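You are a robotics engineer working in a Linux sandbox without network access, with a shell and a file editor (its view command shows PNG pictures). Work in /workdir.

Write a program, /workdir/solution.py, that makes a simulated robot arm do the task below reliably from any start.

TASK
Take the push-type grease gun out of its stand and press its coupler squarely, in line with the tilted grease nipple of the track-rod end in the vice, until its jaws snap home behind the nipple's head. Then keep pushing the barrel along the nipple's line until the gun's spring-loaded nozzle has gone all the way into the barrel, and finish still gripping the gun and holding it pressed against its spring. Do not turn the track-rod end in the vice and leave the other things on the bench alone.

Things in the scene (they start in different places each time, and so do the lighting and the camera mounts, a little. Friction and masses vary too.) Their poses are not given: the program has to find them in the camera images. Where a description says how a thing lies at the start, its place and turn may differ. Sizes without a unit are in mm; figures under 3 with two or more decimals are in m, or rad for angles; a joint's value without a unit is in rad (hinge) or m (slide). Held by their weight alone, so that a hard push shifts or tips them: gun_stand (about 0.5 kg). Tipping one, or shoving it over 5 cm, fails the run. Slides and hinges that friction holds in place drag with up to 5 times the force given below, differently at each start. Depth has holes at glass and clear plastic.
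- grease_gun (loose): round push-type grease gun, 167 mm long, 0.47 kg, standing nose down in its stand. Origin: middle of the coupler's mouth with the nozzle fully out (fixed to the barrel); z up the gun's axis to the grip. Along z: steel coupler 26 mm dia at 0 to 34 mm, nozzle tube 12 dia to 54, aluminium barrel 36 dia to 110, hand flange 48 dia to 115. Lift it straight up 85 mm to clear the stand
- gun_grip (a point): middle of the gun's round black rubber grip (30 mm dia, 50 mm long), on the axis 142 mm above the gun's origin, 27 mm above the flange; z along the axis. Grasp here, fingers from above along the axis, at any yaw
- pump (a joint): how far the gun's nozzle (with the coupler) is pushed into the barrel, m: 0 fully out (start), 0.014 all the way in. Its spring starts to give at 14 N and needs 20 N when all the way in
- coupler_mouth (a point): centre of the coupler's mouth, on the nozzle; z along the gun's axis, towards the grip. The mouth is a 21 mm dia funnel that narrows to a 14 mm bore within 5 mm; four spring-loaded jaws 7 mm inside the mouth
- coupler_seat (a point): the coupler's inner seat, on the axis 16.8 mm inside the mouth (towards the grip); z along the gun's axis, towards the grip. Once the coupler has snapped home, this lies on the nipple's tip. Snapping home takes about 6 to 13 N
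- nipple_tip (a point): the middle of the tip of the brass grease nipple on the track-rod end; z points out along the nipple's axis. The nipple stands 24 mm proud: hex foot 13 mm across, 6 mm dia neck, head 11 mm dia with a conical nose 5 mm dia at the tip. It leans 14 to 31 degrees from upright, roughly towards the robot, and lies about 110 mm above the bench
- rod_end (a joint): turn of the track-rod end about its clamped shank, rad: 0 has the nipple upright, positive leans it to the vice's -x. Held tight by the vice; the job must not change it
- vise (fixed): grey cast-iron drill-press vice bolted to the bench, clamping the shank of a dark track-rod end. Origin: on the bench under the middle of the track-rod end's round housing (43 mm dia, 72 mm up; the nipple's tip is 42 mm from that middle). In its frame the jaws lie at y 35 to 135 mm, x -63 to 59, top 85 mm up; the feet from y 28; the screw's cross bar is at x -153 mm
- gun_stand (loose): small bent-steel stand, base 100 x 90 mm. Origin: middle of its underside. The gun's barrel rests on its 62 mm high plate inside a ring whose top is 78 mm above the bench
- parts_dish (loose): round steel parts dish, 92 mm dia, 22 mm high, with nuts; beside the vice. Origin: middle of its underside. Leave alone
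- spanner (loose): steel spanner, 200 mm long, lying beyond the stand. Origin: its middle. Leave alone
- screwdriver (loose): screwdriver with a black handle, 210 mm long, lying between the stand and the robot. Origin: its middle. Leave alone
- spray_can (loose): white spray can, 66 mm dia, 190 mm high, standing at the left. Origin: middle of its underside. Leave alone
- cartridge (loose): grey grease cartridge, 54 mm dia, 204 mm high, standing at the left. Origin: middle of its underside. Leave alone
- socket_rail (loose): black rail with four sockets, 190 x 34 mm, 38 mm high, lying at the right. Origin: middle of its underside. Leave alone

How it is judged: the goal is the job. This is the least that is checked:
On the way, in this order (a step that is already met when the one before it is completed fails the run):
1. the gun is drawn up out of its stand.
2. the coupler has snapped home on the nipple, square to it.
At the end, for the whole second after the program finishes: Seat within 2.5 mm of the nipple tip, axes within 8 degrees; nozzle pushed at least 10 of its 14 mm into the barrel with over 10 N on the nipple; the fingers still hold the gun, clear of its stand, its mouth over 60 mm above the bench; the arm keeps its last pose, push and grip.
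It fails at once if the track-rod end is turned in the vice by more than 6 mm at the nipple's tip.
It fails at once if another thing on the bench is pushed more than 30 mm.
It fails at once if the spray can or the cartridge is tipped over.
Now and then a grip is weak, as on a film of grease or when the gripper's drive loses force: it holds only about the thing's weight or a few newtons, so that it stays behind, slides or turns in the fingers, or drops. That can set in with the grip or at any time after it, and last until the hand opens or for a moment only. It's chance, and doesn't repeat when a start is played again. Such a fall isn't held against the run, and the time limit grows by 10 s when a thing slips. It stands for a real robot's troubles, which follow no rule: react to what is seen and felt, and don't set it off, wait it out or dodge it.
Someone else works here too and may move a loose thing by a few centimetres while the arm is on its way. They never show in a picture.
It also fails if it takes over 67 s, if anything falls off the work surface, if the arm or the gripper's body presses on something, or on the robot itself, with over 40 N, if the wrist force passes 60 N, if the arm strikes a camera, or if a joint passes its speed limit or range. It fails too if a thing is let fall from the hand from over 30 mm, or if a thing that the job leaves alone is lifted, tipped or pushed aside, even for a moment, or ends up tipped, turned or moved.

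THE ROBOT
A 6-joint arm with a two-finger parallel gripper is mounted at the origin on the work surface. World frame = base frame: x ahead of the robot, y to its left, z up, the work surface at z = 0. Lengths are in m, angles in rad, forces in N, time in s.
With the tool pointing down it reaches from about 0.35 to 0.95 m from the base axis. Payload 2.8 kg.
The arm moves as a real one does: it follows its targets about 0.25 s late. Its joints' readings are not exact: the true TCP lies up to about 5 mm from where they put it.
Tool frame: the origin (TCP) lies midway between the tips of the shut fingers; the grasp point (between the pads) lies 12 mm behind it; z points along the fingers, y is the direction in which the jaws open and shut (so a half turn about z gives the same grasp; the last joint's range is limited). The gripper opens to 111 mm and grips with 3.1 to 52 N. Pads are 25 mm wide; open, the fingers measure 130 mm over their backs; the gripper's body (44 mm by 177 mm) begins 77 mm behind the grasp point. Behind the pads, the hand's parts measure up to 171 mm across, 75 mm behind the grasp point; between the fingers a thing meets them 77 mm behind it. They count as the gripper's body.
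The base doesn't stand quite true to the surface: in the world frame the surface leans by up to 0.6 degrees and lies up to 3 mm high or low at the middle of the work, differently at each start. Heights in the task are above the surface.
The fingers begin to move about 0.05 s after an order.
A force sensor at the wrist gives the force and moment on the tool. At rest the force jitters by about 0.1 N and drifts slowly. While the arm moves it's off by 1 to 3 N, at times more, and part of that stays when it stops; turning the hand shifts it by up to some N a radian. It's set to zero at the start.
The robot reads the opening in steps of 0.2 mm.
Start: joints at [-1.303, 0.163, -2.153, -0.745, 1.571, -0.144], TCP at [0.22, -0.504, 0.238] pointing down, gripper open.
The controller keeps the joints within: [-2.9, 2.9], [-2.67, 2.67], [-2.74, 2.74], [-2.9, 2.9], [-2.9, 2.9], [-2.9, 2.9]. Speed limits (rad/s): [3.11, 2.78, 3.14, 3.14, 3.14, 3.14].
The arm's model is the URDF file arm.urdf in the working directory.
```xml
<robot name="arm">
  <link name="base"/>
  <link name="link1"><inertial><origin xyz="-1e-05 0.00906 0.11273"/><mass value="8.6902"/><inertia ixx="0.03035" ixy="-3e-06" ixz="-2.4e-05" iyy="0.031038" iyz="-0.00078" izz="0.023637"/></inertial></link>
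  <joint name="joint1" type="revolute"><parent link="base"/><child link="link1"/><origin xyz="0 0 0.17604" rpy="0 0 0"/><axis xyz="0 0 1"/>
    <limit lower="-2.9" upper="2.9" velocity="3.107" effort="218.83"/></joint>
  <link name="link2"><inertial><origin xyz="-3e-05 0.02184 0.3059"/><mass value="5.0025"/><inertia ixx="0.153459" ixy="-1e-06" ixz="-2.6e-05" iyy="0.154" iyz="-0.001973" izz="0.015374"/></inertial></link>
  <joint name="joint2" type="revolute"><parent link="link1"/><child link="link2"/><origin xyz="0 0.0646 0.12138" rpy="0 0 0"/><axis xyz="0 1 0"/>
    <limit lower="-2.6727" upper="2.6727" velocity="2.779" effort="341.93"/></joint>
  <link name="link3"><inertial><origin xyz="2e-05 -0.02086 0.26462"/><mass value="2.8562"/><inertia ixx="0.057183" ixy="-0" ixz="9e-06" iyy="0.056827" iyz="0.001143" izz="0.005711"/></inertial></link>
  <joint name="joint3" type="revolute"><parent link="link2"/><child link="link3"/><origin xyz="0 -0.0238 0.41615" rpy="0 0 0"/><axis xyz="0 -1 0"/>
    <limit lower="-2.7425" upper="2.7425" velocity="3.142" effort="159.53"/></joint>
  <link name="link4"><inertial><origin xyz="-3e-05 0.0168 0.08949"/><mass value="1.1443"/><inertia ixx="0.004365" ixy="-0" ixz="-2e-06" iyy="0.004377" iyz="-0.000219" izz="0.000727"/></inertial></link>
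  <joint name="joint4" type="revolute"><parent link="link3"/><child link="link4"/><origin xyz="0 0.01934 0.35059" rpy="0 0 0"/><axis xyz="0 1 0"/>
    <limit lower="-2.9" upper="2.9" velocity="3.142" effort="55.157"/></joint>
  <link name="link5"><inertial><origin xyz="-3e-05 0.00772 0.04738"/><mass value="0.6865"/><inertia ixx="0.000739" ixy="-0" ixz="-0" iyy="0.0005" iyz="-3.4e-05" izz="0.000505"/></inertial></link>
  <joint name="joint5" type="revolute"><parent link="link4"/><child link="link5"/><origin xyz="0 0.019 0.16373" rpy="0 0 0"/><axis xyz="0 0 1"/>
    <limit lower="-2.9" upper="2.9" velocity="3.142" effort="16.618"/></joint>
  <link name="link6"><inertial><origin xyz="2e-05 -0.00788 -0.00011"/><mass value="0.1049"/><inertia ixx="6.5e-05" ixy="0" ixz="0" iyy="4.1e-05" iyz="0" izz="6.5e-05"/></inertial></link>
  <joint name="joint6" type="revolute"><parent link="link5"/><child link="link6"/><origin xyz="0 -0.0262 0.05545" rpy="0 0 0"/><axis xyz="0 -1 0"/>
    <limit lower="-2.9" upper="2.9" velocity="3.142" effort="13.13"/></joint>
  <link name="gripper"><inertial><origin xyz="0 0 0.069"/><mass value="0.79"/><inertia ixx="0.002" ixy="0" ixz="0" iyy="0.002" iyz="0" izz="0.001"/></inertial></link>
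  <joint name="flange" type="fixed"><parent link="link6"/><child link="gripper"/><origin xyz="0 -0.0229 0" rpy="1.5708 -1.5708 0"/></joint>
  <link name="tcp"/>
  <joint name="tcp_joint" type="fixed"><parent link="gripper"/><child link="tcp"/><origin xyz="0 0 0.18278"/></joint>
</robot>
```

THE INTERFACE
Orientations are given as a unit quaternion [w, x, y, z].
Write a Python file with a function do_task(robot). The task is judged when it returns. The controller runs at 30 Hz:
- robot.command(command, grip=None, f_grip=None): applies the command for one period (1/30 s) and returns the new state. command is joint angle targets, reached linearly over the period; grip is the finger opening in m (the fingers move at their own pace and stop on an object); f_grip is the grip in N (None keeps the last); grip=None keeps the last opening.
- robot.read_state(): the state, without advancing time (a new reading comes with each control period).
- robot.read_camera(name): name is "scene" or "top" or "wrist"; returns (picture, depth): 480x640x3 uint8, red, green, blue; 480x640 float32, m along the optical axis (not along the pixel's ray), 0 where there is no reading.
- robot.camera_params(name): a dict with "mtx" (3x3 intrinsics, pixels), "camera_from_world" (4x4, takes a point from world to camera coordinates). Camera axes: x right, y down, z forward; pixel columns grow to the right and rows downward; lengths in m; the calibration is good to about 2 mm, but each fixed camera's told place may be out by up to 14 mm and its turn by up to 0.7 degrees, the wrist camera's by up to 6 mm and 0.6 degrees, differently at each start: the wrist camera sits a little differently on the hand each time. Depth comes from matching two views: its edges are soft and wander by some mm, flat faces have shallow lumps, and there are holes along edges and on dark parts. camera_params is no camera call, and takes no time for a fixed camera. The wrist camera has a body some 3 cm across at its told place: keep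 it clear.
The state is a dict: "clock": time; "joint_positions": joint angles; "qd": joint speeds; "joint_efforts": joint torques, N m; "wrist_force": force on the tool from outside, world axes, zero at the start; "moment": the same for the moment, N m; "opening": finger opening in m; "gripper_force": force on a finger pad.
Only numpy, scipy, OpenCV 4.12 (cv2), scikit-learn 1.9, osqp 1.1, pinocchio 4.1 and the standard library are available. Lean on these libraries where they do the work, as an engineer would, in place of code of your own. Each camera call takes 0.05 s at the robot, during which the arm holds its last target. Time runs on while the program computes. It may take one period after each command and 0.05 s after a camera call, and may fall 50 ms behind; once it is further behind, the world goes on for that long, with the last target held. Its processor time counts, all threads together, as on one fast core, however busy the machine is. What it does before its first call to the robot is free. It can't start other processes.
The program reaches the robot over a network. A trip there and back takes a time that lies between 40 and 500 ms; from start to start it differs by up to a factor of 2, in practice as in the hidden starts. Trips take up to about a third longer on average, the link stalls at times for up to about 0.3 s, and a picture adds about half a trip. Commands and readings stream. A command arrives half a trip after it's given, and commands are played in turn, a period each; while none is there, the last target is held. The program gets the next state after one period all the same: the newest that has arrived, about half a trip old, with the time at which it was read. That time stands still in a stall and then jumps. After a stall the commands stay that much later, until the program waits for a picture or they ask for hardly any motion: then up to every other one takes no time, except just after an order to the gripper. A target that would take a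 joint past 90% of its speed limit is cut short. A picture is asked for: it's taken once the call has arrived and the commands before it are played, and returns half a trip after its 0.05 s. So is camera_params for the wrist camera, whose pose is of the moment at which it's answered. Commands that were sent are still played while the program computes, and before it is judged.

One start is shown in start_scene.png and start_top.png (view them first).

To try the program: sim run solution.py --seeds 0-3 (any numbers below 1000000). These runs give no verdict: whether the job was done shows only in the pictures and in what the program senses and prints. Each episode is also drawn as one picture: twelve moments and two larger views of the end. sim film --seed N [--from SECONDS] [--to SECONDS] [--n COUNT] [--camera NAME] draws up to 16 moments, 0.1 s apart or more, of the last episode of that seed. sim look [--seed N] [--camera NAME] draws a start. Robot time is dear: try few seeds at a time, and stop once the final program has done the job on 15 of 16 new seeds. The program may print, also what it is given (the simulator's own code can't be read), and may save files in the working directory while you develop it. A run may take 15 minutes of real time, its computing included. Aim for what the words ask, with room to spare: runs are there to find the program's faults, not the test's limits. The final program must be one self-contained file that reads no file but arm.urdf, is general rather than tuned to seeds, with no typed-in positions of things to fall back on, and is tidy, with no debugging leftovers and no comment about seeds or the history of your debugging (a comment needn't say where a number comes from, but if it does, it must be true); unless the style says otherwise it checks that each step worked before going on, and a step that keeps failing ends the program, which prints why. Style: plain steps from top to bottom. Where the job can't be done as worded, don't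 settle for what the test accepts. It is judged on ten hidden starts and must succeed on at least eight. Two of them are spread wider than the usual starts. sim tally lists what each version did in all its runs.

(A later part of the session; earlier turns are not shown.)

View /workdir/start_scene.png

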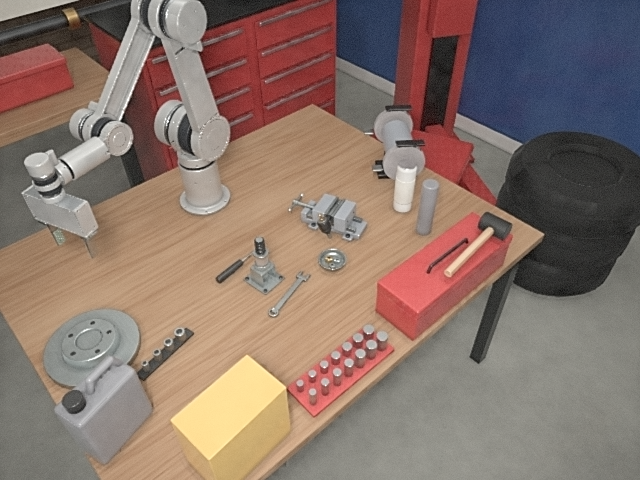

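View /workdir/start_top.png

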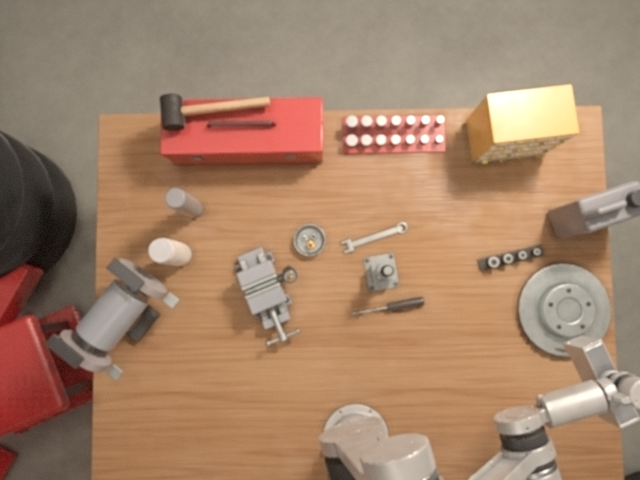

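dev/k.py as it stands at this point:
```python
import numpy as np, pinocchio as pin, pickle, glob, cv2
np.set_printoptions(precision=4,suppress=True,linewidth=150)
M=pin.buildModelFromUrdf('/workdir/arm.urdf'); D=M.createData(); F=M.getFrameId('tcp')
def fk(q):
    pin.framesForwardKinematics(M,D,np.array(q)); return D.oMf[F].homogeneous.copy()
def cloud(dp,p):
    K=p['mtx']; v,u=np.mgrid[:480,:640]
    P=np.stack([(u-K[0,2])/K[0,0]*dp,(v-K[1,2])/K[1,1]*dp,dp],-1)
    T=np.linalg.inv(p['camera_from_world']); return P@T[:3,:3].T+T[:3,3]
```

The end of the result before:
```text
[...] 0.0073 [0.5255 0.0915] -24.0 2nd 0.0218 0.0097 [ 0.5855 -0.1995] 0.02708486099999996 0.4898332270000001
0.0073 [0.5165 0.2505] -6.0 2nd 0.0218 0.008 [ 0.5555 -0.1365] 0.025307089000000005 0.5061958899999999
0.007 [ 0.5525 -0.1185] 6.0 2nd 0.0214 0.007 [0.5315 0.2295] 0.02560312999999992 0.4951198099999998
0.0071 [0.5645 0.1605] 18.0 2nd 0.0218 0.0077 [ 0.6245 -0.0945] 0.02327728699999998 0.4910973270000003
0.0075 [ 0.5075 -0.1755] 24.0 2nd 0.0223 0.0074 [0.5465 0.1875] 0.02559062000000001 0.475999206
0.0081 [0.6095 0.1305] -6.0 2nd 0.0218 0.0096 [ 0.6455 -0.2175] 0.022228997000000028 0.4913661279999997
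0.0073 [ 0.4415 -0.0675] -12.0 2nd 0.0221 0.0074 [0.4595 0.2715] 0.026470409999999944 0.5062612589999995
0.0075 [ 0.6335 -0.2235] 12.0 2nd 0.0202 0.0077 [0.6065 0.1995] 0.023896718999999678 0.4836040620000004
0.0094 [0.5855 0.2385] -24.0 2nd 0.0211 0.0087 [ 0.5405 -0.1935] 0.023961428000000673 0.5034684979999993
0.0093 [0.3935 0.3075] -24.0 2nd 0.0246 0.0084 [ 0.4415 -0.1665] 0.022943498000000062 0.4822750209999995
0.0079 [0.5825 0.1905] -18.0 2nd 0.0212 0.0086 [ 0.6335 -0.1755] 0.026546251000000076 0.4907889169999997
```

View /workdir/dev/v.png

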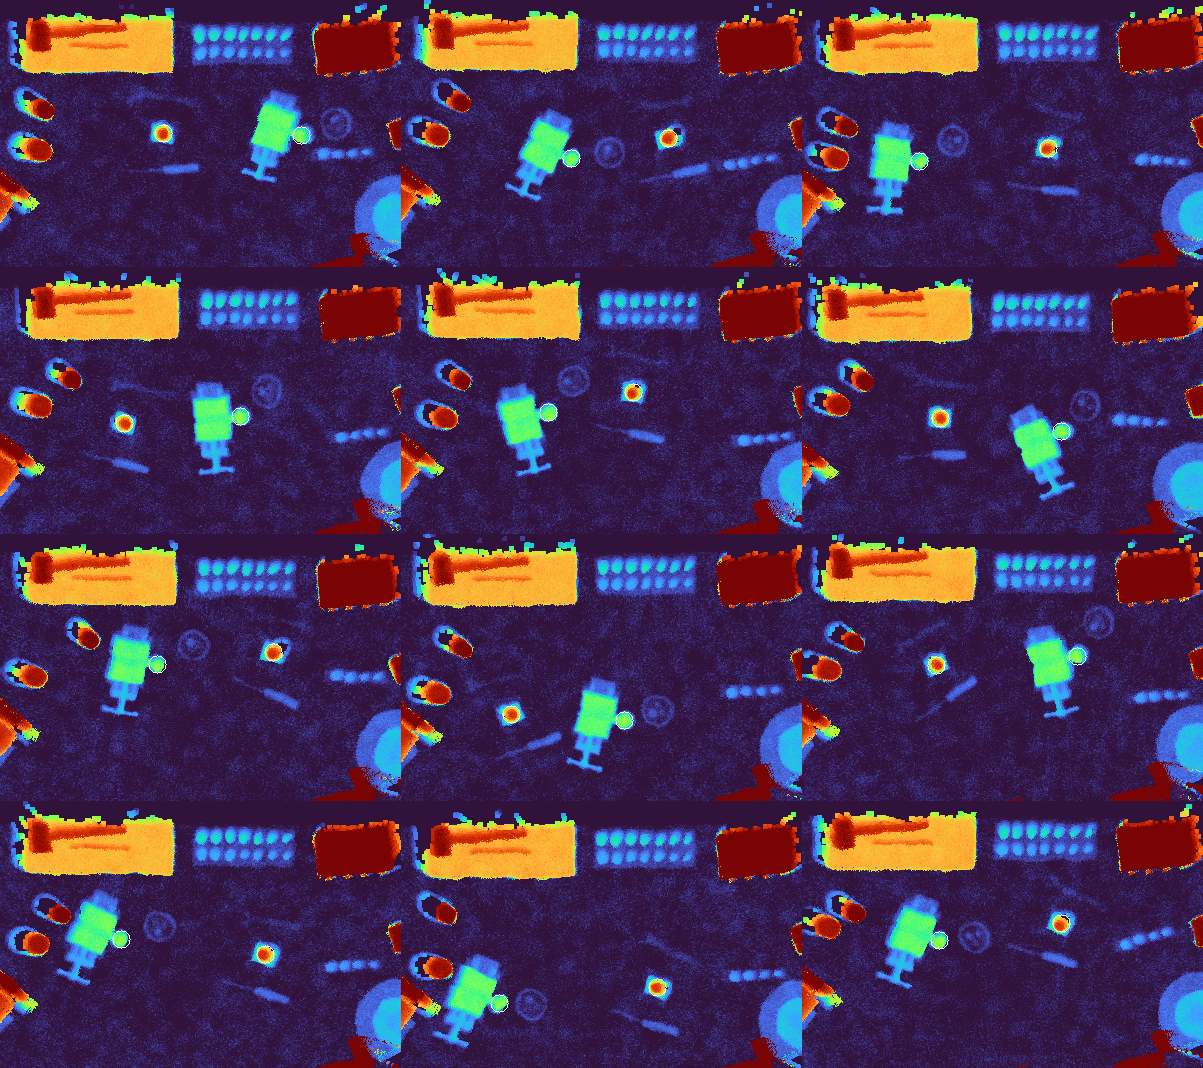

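```bash
cd /workdir/dev; cat > base.py <<'E'
import pinocchio as pin, pickle
from scipy.spatial.transform import Rotation as Rot
MODEL=pin.buildModelFromUrdf('arm.urdf'); DATA=MODEL.createData(); TCP=MODEL.getFrameId('tcp')
def fk(q):
    pin.framesForwardKinematics(MODEL,DATA,np.array(q)); return DATA.oMf[TCP].homogeneous.copy()
def ik(T,q):
    q=q.copy()
    for _ in range(50):
        C=fk(q); e=np.r_[T[:3,3]-C[:3,3],pin.log3(T[:3,:3]@C[:3,:3].T)]
        if np.linalg.norm(e)<1e-6: break
        J=pin.computeFrameJacobian(MODEL,DATA,q,TCP,pin.LOCAL_WORLD_ALIGNED)
        dq=np.linalg.solve(J.T@J+1e-6*np.eye(6),J.T@e); q+=dq*min(1,.3/np.abs(dq).max())
    return q
def pose(p,z,x):
    z=np.array(z,float); z/=np.linalg.norm(z); x=np.array(x,float); x=x-z*(x@z); x/=np.linalg.norm(x)
    T=np.eye(4); T[:3,:3]=np.c_[x,np.cross(z,x),z]; T[:3,3]=p; return T
class Arm:
    def __init__(s,r):
        s.r=r; s.s=r.read_state(); s.q=s.s['joint_positions'].copy(); s.log=[]; s.pics={}
    def step(s,q,**k):
        s.q=q; s.s=s.r.command(q,**k); s.log.append((q.copy(),s.s))
    def hold(s,t,**k):
        for _ in range(int(t*30)): s.step(s.q,**k)
    def settle(s):
        for i in range(60):
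            s.step(s.q)
            if i>5 and np.abs(s.s['joint_positions']-s.q).max()<.004 and np.abs(s.s['qd']).max()<.01: break
    def movej(s,T,v=1.2):
        q0=s.q; q1=ik(T,q0); n=int(max(.5,np.abs(q1-q0).max()/v*1.875)*30)
        for i in range(1,n+1):
            u=i/n; s.step(q0+(q1-q0)*u**3*(10-15*u+6*u*u))
    def movel(s,T,t):
        A=fk(s.q); n=int(t*30); w=pin.log3(T[:3,:3]@A[:3,:3].T)
        for i in range(1,n+1):
            u=i/n; u=u**3*(10-15*u+6*u*u); C=np.eye(4); C[:3,:3]=pin.exp3(w*u)@A[:3,:3]; C[:3,3]=A[:3,3]*(1-u)+T[:3,3]*u
            s.step(ik(C,s.q))
    def snap(s,key,n='wrist'):
        s.settle(); im,dp=s.r.read_camera(n); p=s.r.camera_params(n); s.s=s.r.read_state(); s.pics[key]=(im,dp,p,s.s,s.q.copy()); print(key,s.s['clock']); return im,dp,p
E
(sed '/^if __name__/,$d' coarse.py; cat base.py; cat <<'E'
def do_task(robot):
    a=Arm(robot); im,dp,p=a.snap('top','top'); H=height_map(dp,p); tag=int(abs(p['camera_from_world'][0,3])*1e5)
    _,v,yaw=min([match(H,vice_shape,0.18,x) for x in np.radians(np.arange(-180,180,6))],key=lambda a:a[0]); g=match(H,gun_shape,0.06)[1]
    a.pics['coarse']=(v,yaw,g)
    X=np.array([np.cos(yaw),np.sin(yaw),0]); Z=np.array([0,0,1.]); Y=np.cross(Z,X)
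    C=np.r_[v,.072]; n=np.cos(.39)*Z-np.sin(.39)*X
    a.movej(pose(np.r_[v,.26],-Z,X)); a.snap('v0')
    a.movel(pose(C+n*.11,-n,X),1.2); a.snap('v1')
    a.movel(pose(C+n*.11,-n,Y),2); a.snap('v2')
    a.movel(pose(C+n*.11,-n,-Y),3.5); a.snap('v3')
    a.movel(pose(np.r_[v,.26],-Z,X),2)
    R=np.r_[g,0]/np.linalg.norm(g)
    a.movej(pose(np.r_[g,.26],-Z,R)); a.snap('g0')
    a.movel(pose(np.r_[g,.21],-Z,R),.8); im,dp,p=a.snap('g1')
    P=cloud(dp,p['mtx'],np.linalg.inv(p['camera_from_world']))[dp>0]
    k=(np.linalg.norm(P[:,:2]-g,axis=1)<.04)&(P[:,2]>.15)&(P[:,2]<.19); top=np.percentile(P[k,2],80); k&=P[:,2]>top-.003
    c=P[k].mean(0); print('grip top',c)
    a.movel(pose(c-Z*.037,-Z,R),1.2); a.snap('g2')
    a.hold(1.5,grip=0,f_grip=50); a.snap('g3')
    a.movel(pose(c+Z*.09,-Z,R),1.5); a.snap('g4')
    a.movej(pose(C+n*(.042+.13+.04),-n,X)); a.snap('h0'); a.snap('hs','scene')
    a.pics['log']=a.log
    pickle.dump(a.pics,open('/workdir/dev/e1_%d.pkl'%tag,'wb'))
E
) > e1.py; cd ..; sim run dev/e1.py --seeds 0-1; ls dev pics
```

```text
seed 0: ran (38.61 s, 0.53 s of it while the program computed)
  peaks (forces smoothed over 0.04 s; joint_speed as a share of its limit): {'wrist_N': 6.5, 'joint_speed': 0.53}
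  printed:
    top 0.65
    v0 5.0167
    v1 8.1583
    v2 12.0083
    v3 17.2167
    g0 22.0
    g1 24.5667
    grip top [ 0.58298593 -0.19666983  0.17385236]
    g2 27.425
    g3 30.0833
    g4 33.2833
    h0 36.3333
    hs 37.1417
seed 1: ran (37.45 s, 0.62 s of it while the program computed)
  peaks (forces smoothed over 0.04 s; joint_speed as a share of its limit): {'wrist_N': 5.66, 'joint_speed': 0.53}
  printed:
    top 0.625
    v0 4.25
    v1 7.3
    v2 10.9667
    v3 16.0417
    g0 20.975
    g1 23.4417
    grip top [0.55249971 0.17306803 0.17214293]
    g2 26.1917
    g3 28.8083
    g4 31.9083
    h0 35.1667
    hs 35.9333
seed 0 drawn, picture: /workdir/pics/film_14_0.png
seed 1 drawn, picture: /workdir/pics/film_14_1.png
2 run
dev:
a0.py
a1.py
base.py
coarse.py
e0.py
e0_11968484.pkl
e0_3361855.pkl
e0_4028827.pkl
e0_4535890.pkl
e0_5280372.pkl
e0_6098694.pkl
e0_6408828.pkl
e0_6607729.pkl
e0_7711939.pkl
e0_7987853.pkl
e0_8719893.pkl
e0_9755720.pkl
e1.py
e1_6098.pkl
e1_6482.pkl
k.py
v.png

pics:
film_14_0.png
film_14_1.png
look_1.png
look_2.png
```

```bash
cd /workdir/dev; cat > a2.py <<'E'
from k import *
import sys
d=pickle.load(open(sys.argv[1],'rb'))
ims=[d[k][0][...,::-1] for k in ['v0','v1','v2','v3','g0','g1','g3','g4','h0']]
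cv2.imwrite('v.png',np.vstack([np.hstack(ims[i:i+3]) for i in range(0,9,3)]))
for k in ['v0','v1','v2','v3','g0','g1','g2','g3','g4','h0']:
    im,dp,p,s,q=d[k]; T=fk(s['joint_positions']); print(k,(np.linalg.inv(T)@np.linalg.inv(p['camera_from_world']))[:3,3],(T-fk(q))[:3,3]*1e3,s['wrist_force'],s['moment'],s['opening'],s['gripper_force'])
E
python a2.py e1_6098.pkl
```

View /workdir/dev/v.png

View /workdir/pics/film_14_0.png

```text
v0 [ 0.0829 -0.0136 -0.163 ] [ 0.5146 -0.2624  0.634 ] [ 0.4675  3.2271 -0.1955] [0.0056 0.0135 0.049 ] 0.110952 0.0
v1 [ 0.0829 -0.0136 -0.163 ] [-0.0003 -0.0104  0.0167] [-0.2395  2.9469  0.6628] [-0.1079  0.2212  0.0546] 0.110952 0.0
v2 [ 0.0829 -0.0136 -0.163 ] [-0.0052 -0.0046 -0.0012] [-3.0864  3.2728 -0.2508] [-0.0936  0.2417  0.0619] 0.110952 0.0
v3 [ 0.0829 -0.0136 -0.163 ] [ 0.0034 -0.0028  0.0017] [-0.5702 -0.153   0.035 ] [-0.1116  0.237  -0.0121] 0.110952 0.0
g0 [ 0.0829 -0.0136 -0.163 ] [ 0.007  -0.0475 -0.0045] [ 0.6841  2.7263 -0.0374] [ 0.0061 -0.0047  0.0421] 0.110952 0.0
g1 [ 0.0829 -0.0136 -0.163 ] [ 0.0177 -0.058   0.007 ] [0.6485 3.0701 0.2583] [ 0.0118 -0.0031  0.0436] 0.110952 0.0
g2 [ 0.0829 -0.0136 -0.163 ] [-0.0118  0.1161  0.0183] [0.676  3.0542 0.0729] [ 0.0058 -0.0025  0.0532] 0.110952 0.0
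g3 [ 0.0829 -0.0136 -0.163 ] [-0.0448  0.1077 -0.0206] [ 0.747   3.0132 -1.2707] [0.0739 0.0083 0.052 ] 0.029394 49.583042934536934
g4 [ 0.0829 -0.0136 -0.163 ] [ 0.0083 -0.0852 -0.0173] [ 0.477   2.9208 -4.6773] [0.0163 0.0173 0.03  ] 0.029394 49.59202241152525
h0 [ 0.0829 -0.0136 -0.163 ] [ 0.0012  0.0072 -0.0036] [-0.242   2.7987 -3.6962] [-0.2773  0.6419  0.0561] 0.029394 49.592524766922
```

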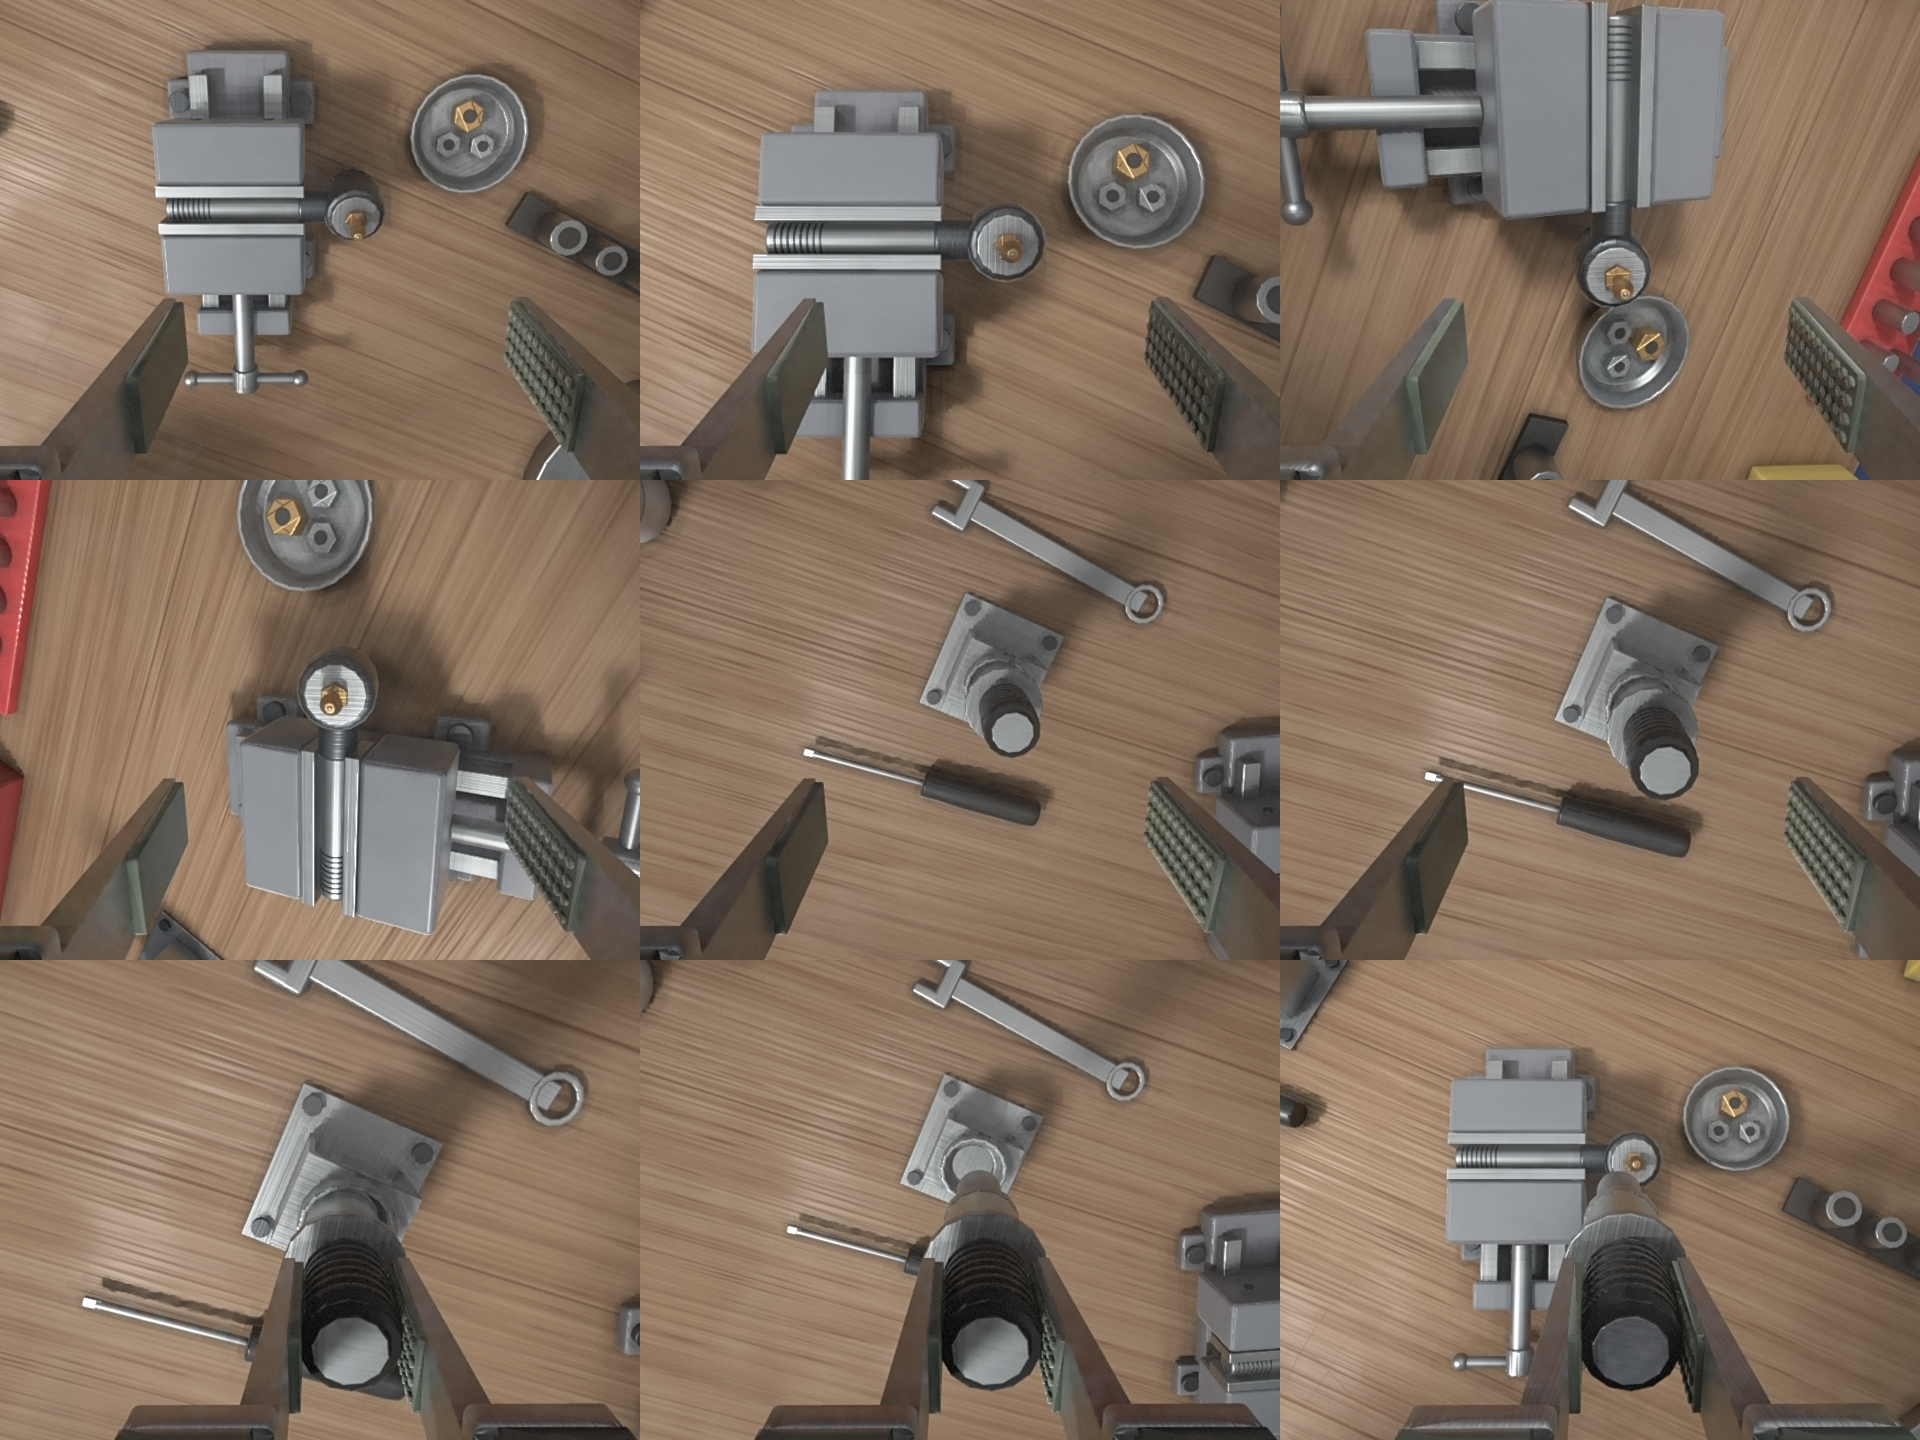

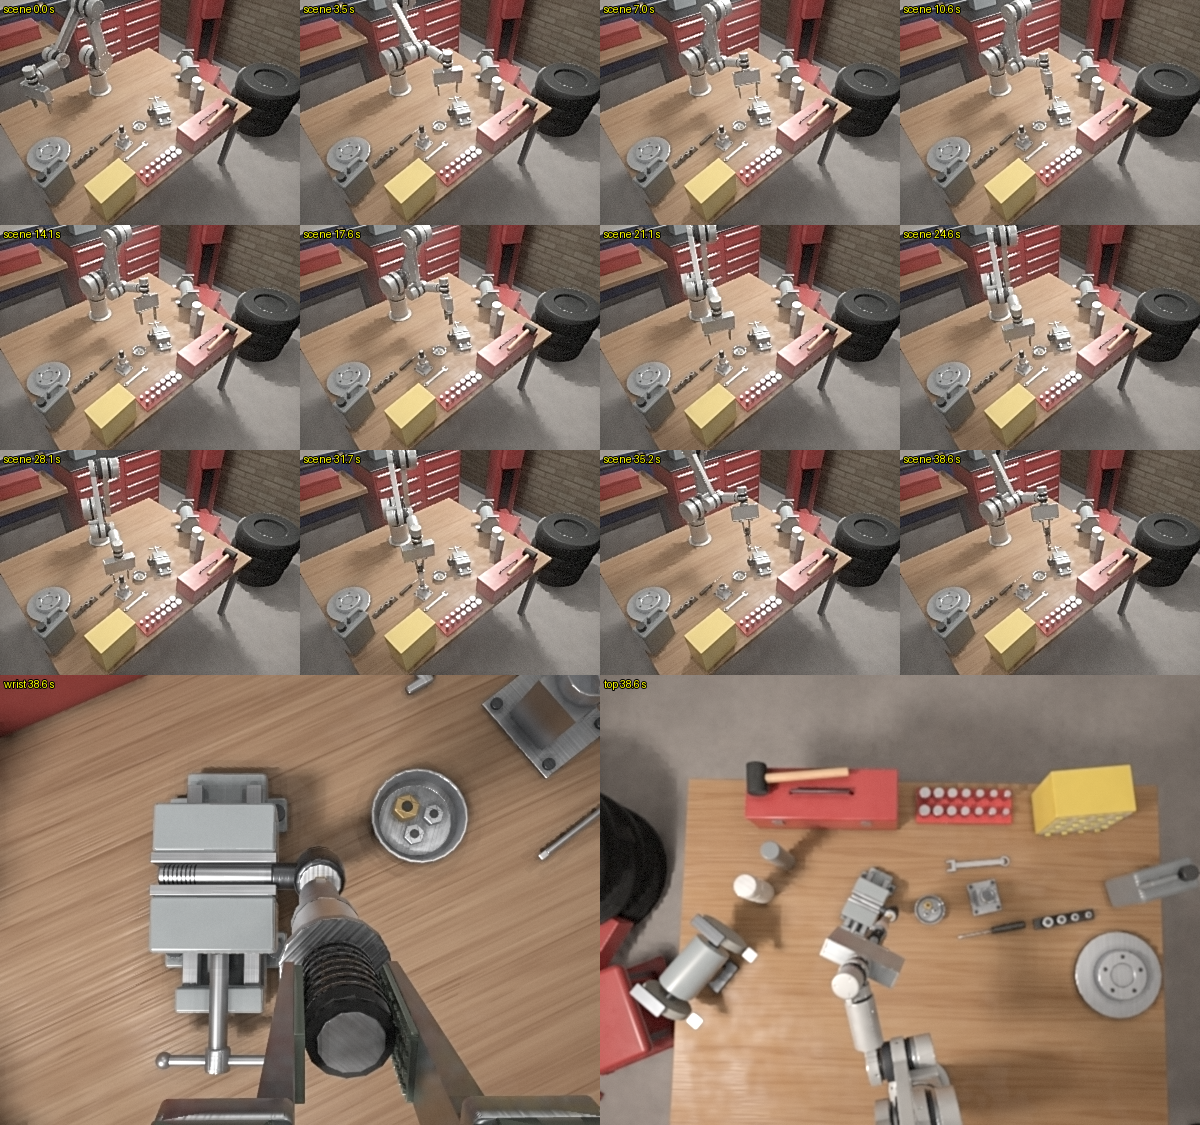

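```bash
cd /workdir/dev; cat > a3.py <<'E'
from k import *
import sys
import matplotlib; matplotlib.use('Agg'); import matplotlib.pyplot as plt
E
python -c "import matplotlib" ; cat > a3.py <<'E'
from k import *
import sys
def scat(a,b,col,ext,c0,S=400):
    im=np.full((S,S,3),255,'u1')
    for g in np.arange(-0.2,0.2,0.01):
        x=int((g-c0[0])/ext*S+S/2); cv2.line(im,(x,0),(x,S),(225,225,225)); y=int(S/2-(g-c0[1])/ext*S); cv2.line(im,(0,y),(S,y),(225,225,225))
    x=((a-c0[0])/ext*S+S/2).astype(int); y=(S/2-(b-c0[1])/ext*S).astype(int); k=(x>=0)&(x<S)&(y>=0)&(y<S); im[y[k],x[k]]=col[k]; return im
if __name__=='__main__':
  rows=[]
  for f in ['e1_6098.pkl','e1_6482.pkl']:
    d=pickle.load(open(f,'rb')); v,yaw,g=d['coarse']
    for key in ['v0','v1']:
        im,dp,p,s,q=d[key]; P=cloud(dp,p); R=np.array([[np.cos(yaw),np.sin(yaw),0],[-np.sin(yaw),np.cos(yaw),0],[0,0,1]]); L=(P-np.r_[v,0])@R.T
        k=(dp>0)&(np.hypot(L[...,0],L[...,1])<.05)&(L[...,2]>.04)&(L[...,2]<.125)
        vv,uu=np.nonzero(k&(L[...,2]>.095)); u0,v0=int(np.median(uu)),int(np.median(vv))
        cr=lambda a:cv2.resize(a[v0-50:v0+50,u0-50:u0+50],(400,400),interpolation=cv2.INTER_NEAREST)
        h=cv2.applyColorMap(np.clip((L[...,2]-.07)/.05*255,0,255).astype('u1'),cv2.COLORMAP_TURBO); h[dp==0]=0
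        col=im[k][:,::-1]
        rows.append(np.hstack([cr(im[...,::-1]),cr(h),scat(L[k,0],L[k,2],col,.08,(0,.085)),scat(L[k,1],L[k,2],col,.08,(0,.085))]))
  cv2.imwrite('v.png',np.vstack(rows))
  rows=[]
  for f in ['e1_6098.pkl','e1_6482.pkl']:
    d=pickle.load(open(f,'rb'))
    for key in ['g1','h0']:
        im,dp,p,s,q=d[key]; P=cloud(dp,p); T=fk(s['joint_positions']); L=(P-T[:3,3])@T[:3,:3]
        k=(dp>0)&(np.hypot(L[...,0],L[...,1])<.035); col=im[k][:,::-1]
        h=cv2.applyColorMap(np.clip((L[...,2]+.05)/.25*255,0,255).astype('u1'),cv2.COLORMAP_TURBO); h[dp==0]=0
        k2=k&(np.abs(L[...,1]-np.median(L[k&(L[...,2]<.11),1]))<.005)
        cr=lambda a:cv2.resize(a[150:450,200:500],(450,450),interpolation=cv2.INTER_NEAREST)
        z0=.06 if key=='h0' else .11
        rows.append(np.hstack([cr(im[...,::-1]),cr(h),scat(L[k2,0],-L[k2,2],im[k2][:,::-1]//2,.22,(0,-z0),450),scat(L[k,1],-L[k,2],col,.22,(0,-z0),450)]))
  cv2.imwrite('w.png',np.vstack(rows))
E
python a3.py
```

View /workdir/dev/v.png

View /workdir/dev/w.png

```text
Traceback (most recent call last):
  File "<string>", line 1, in <module>
    import matplotlib
ModuleNotFoundError: No module named 'matplotlib'
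```

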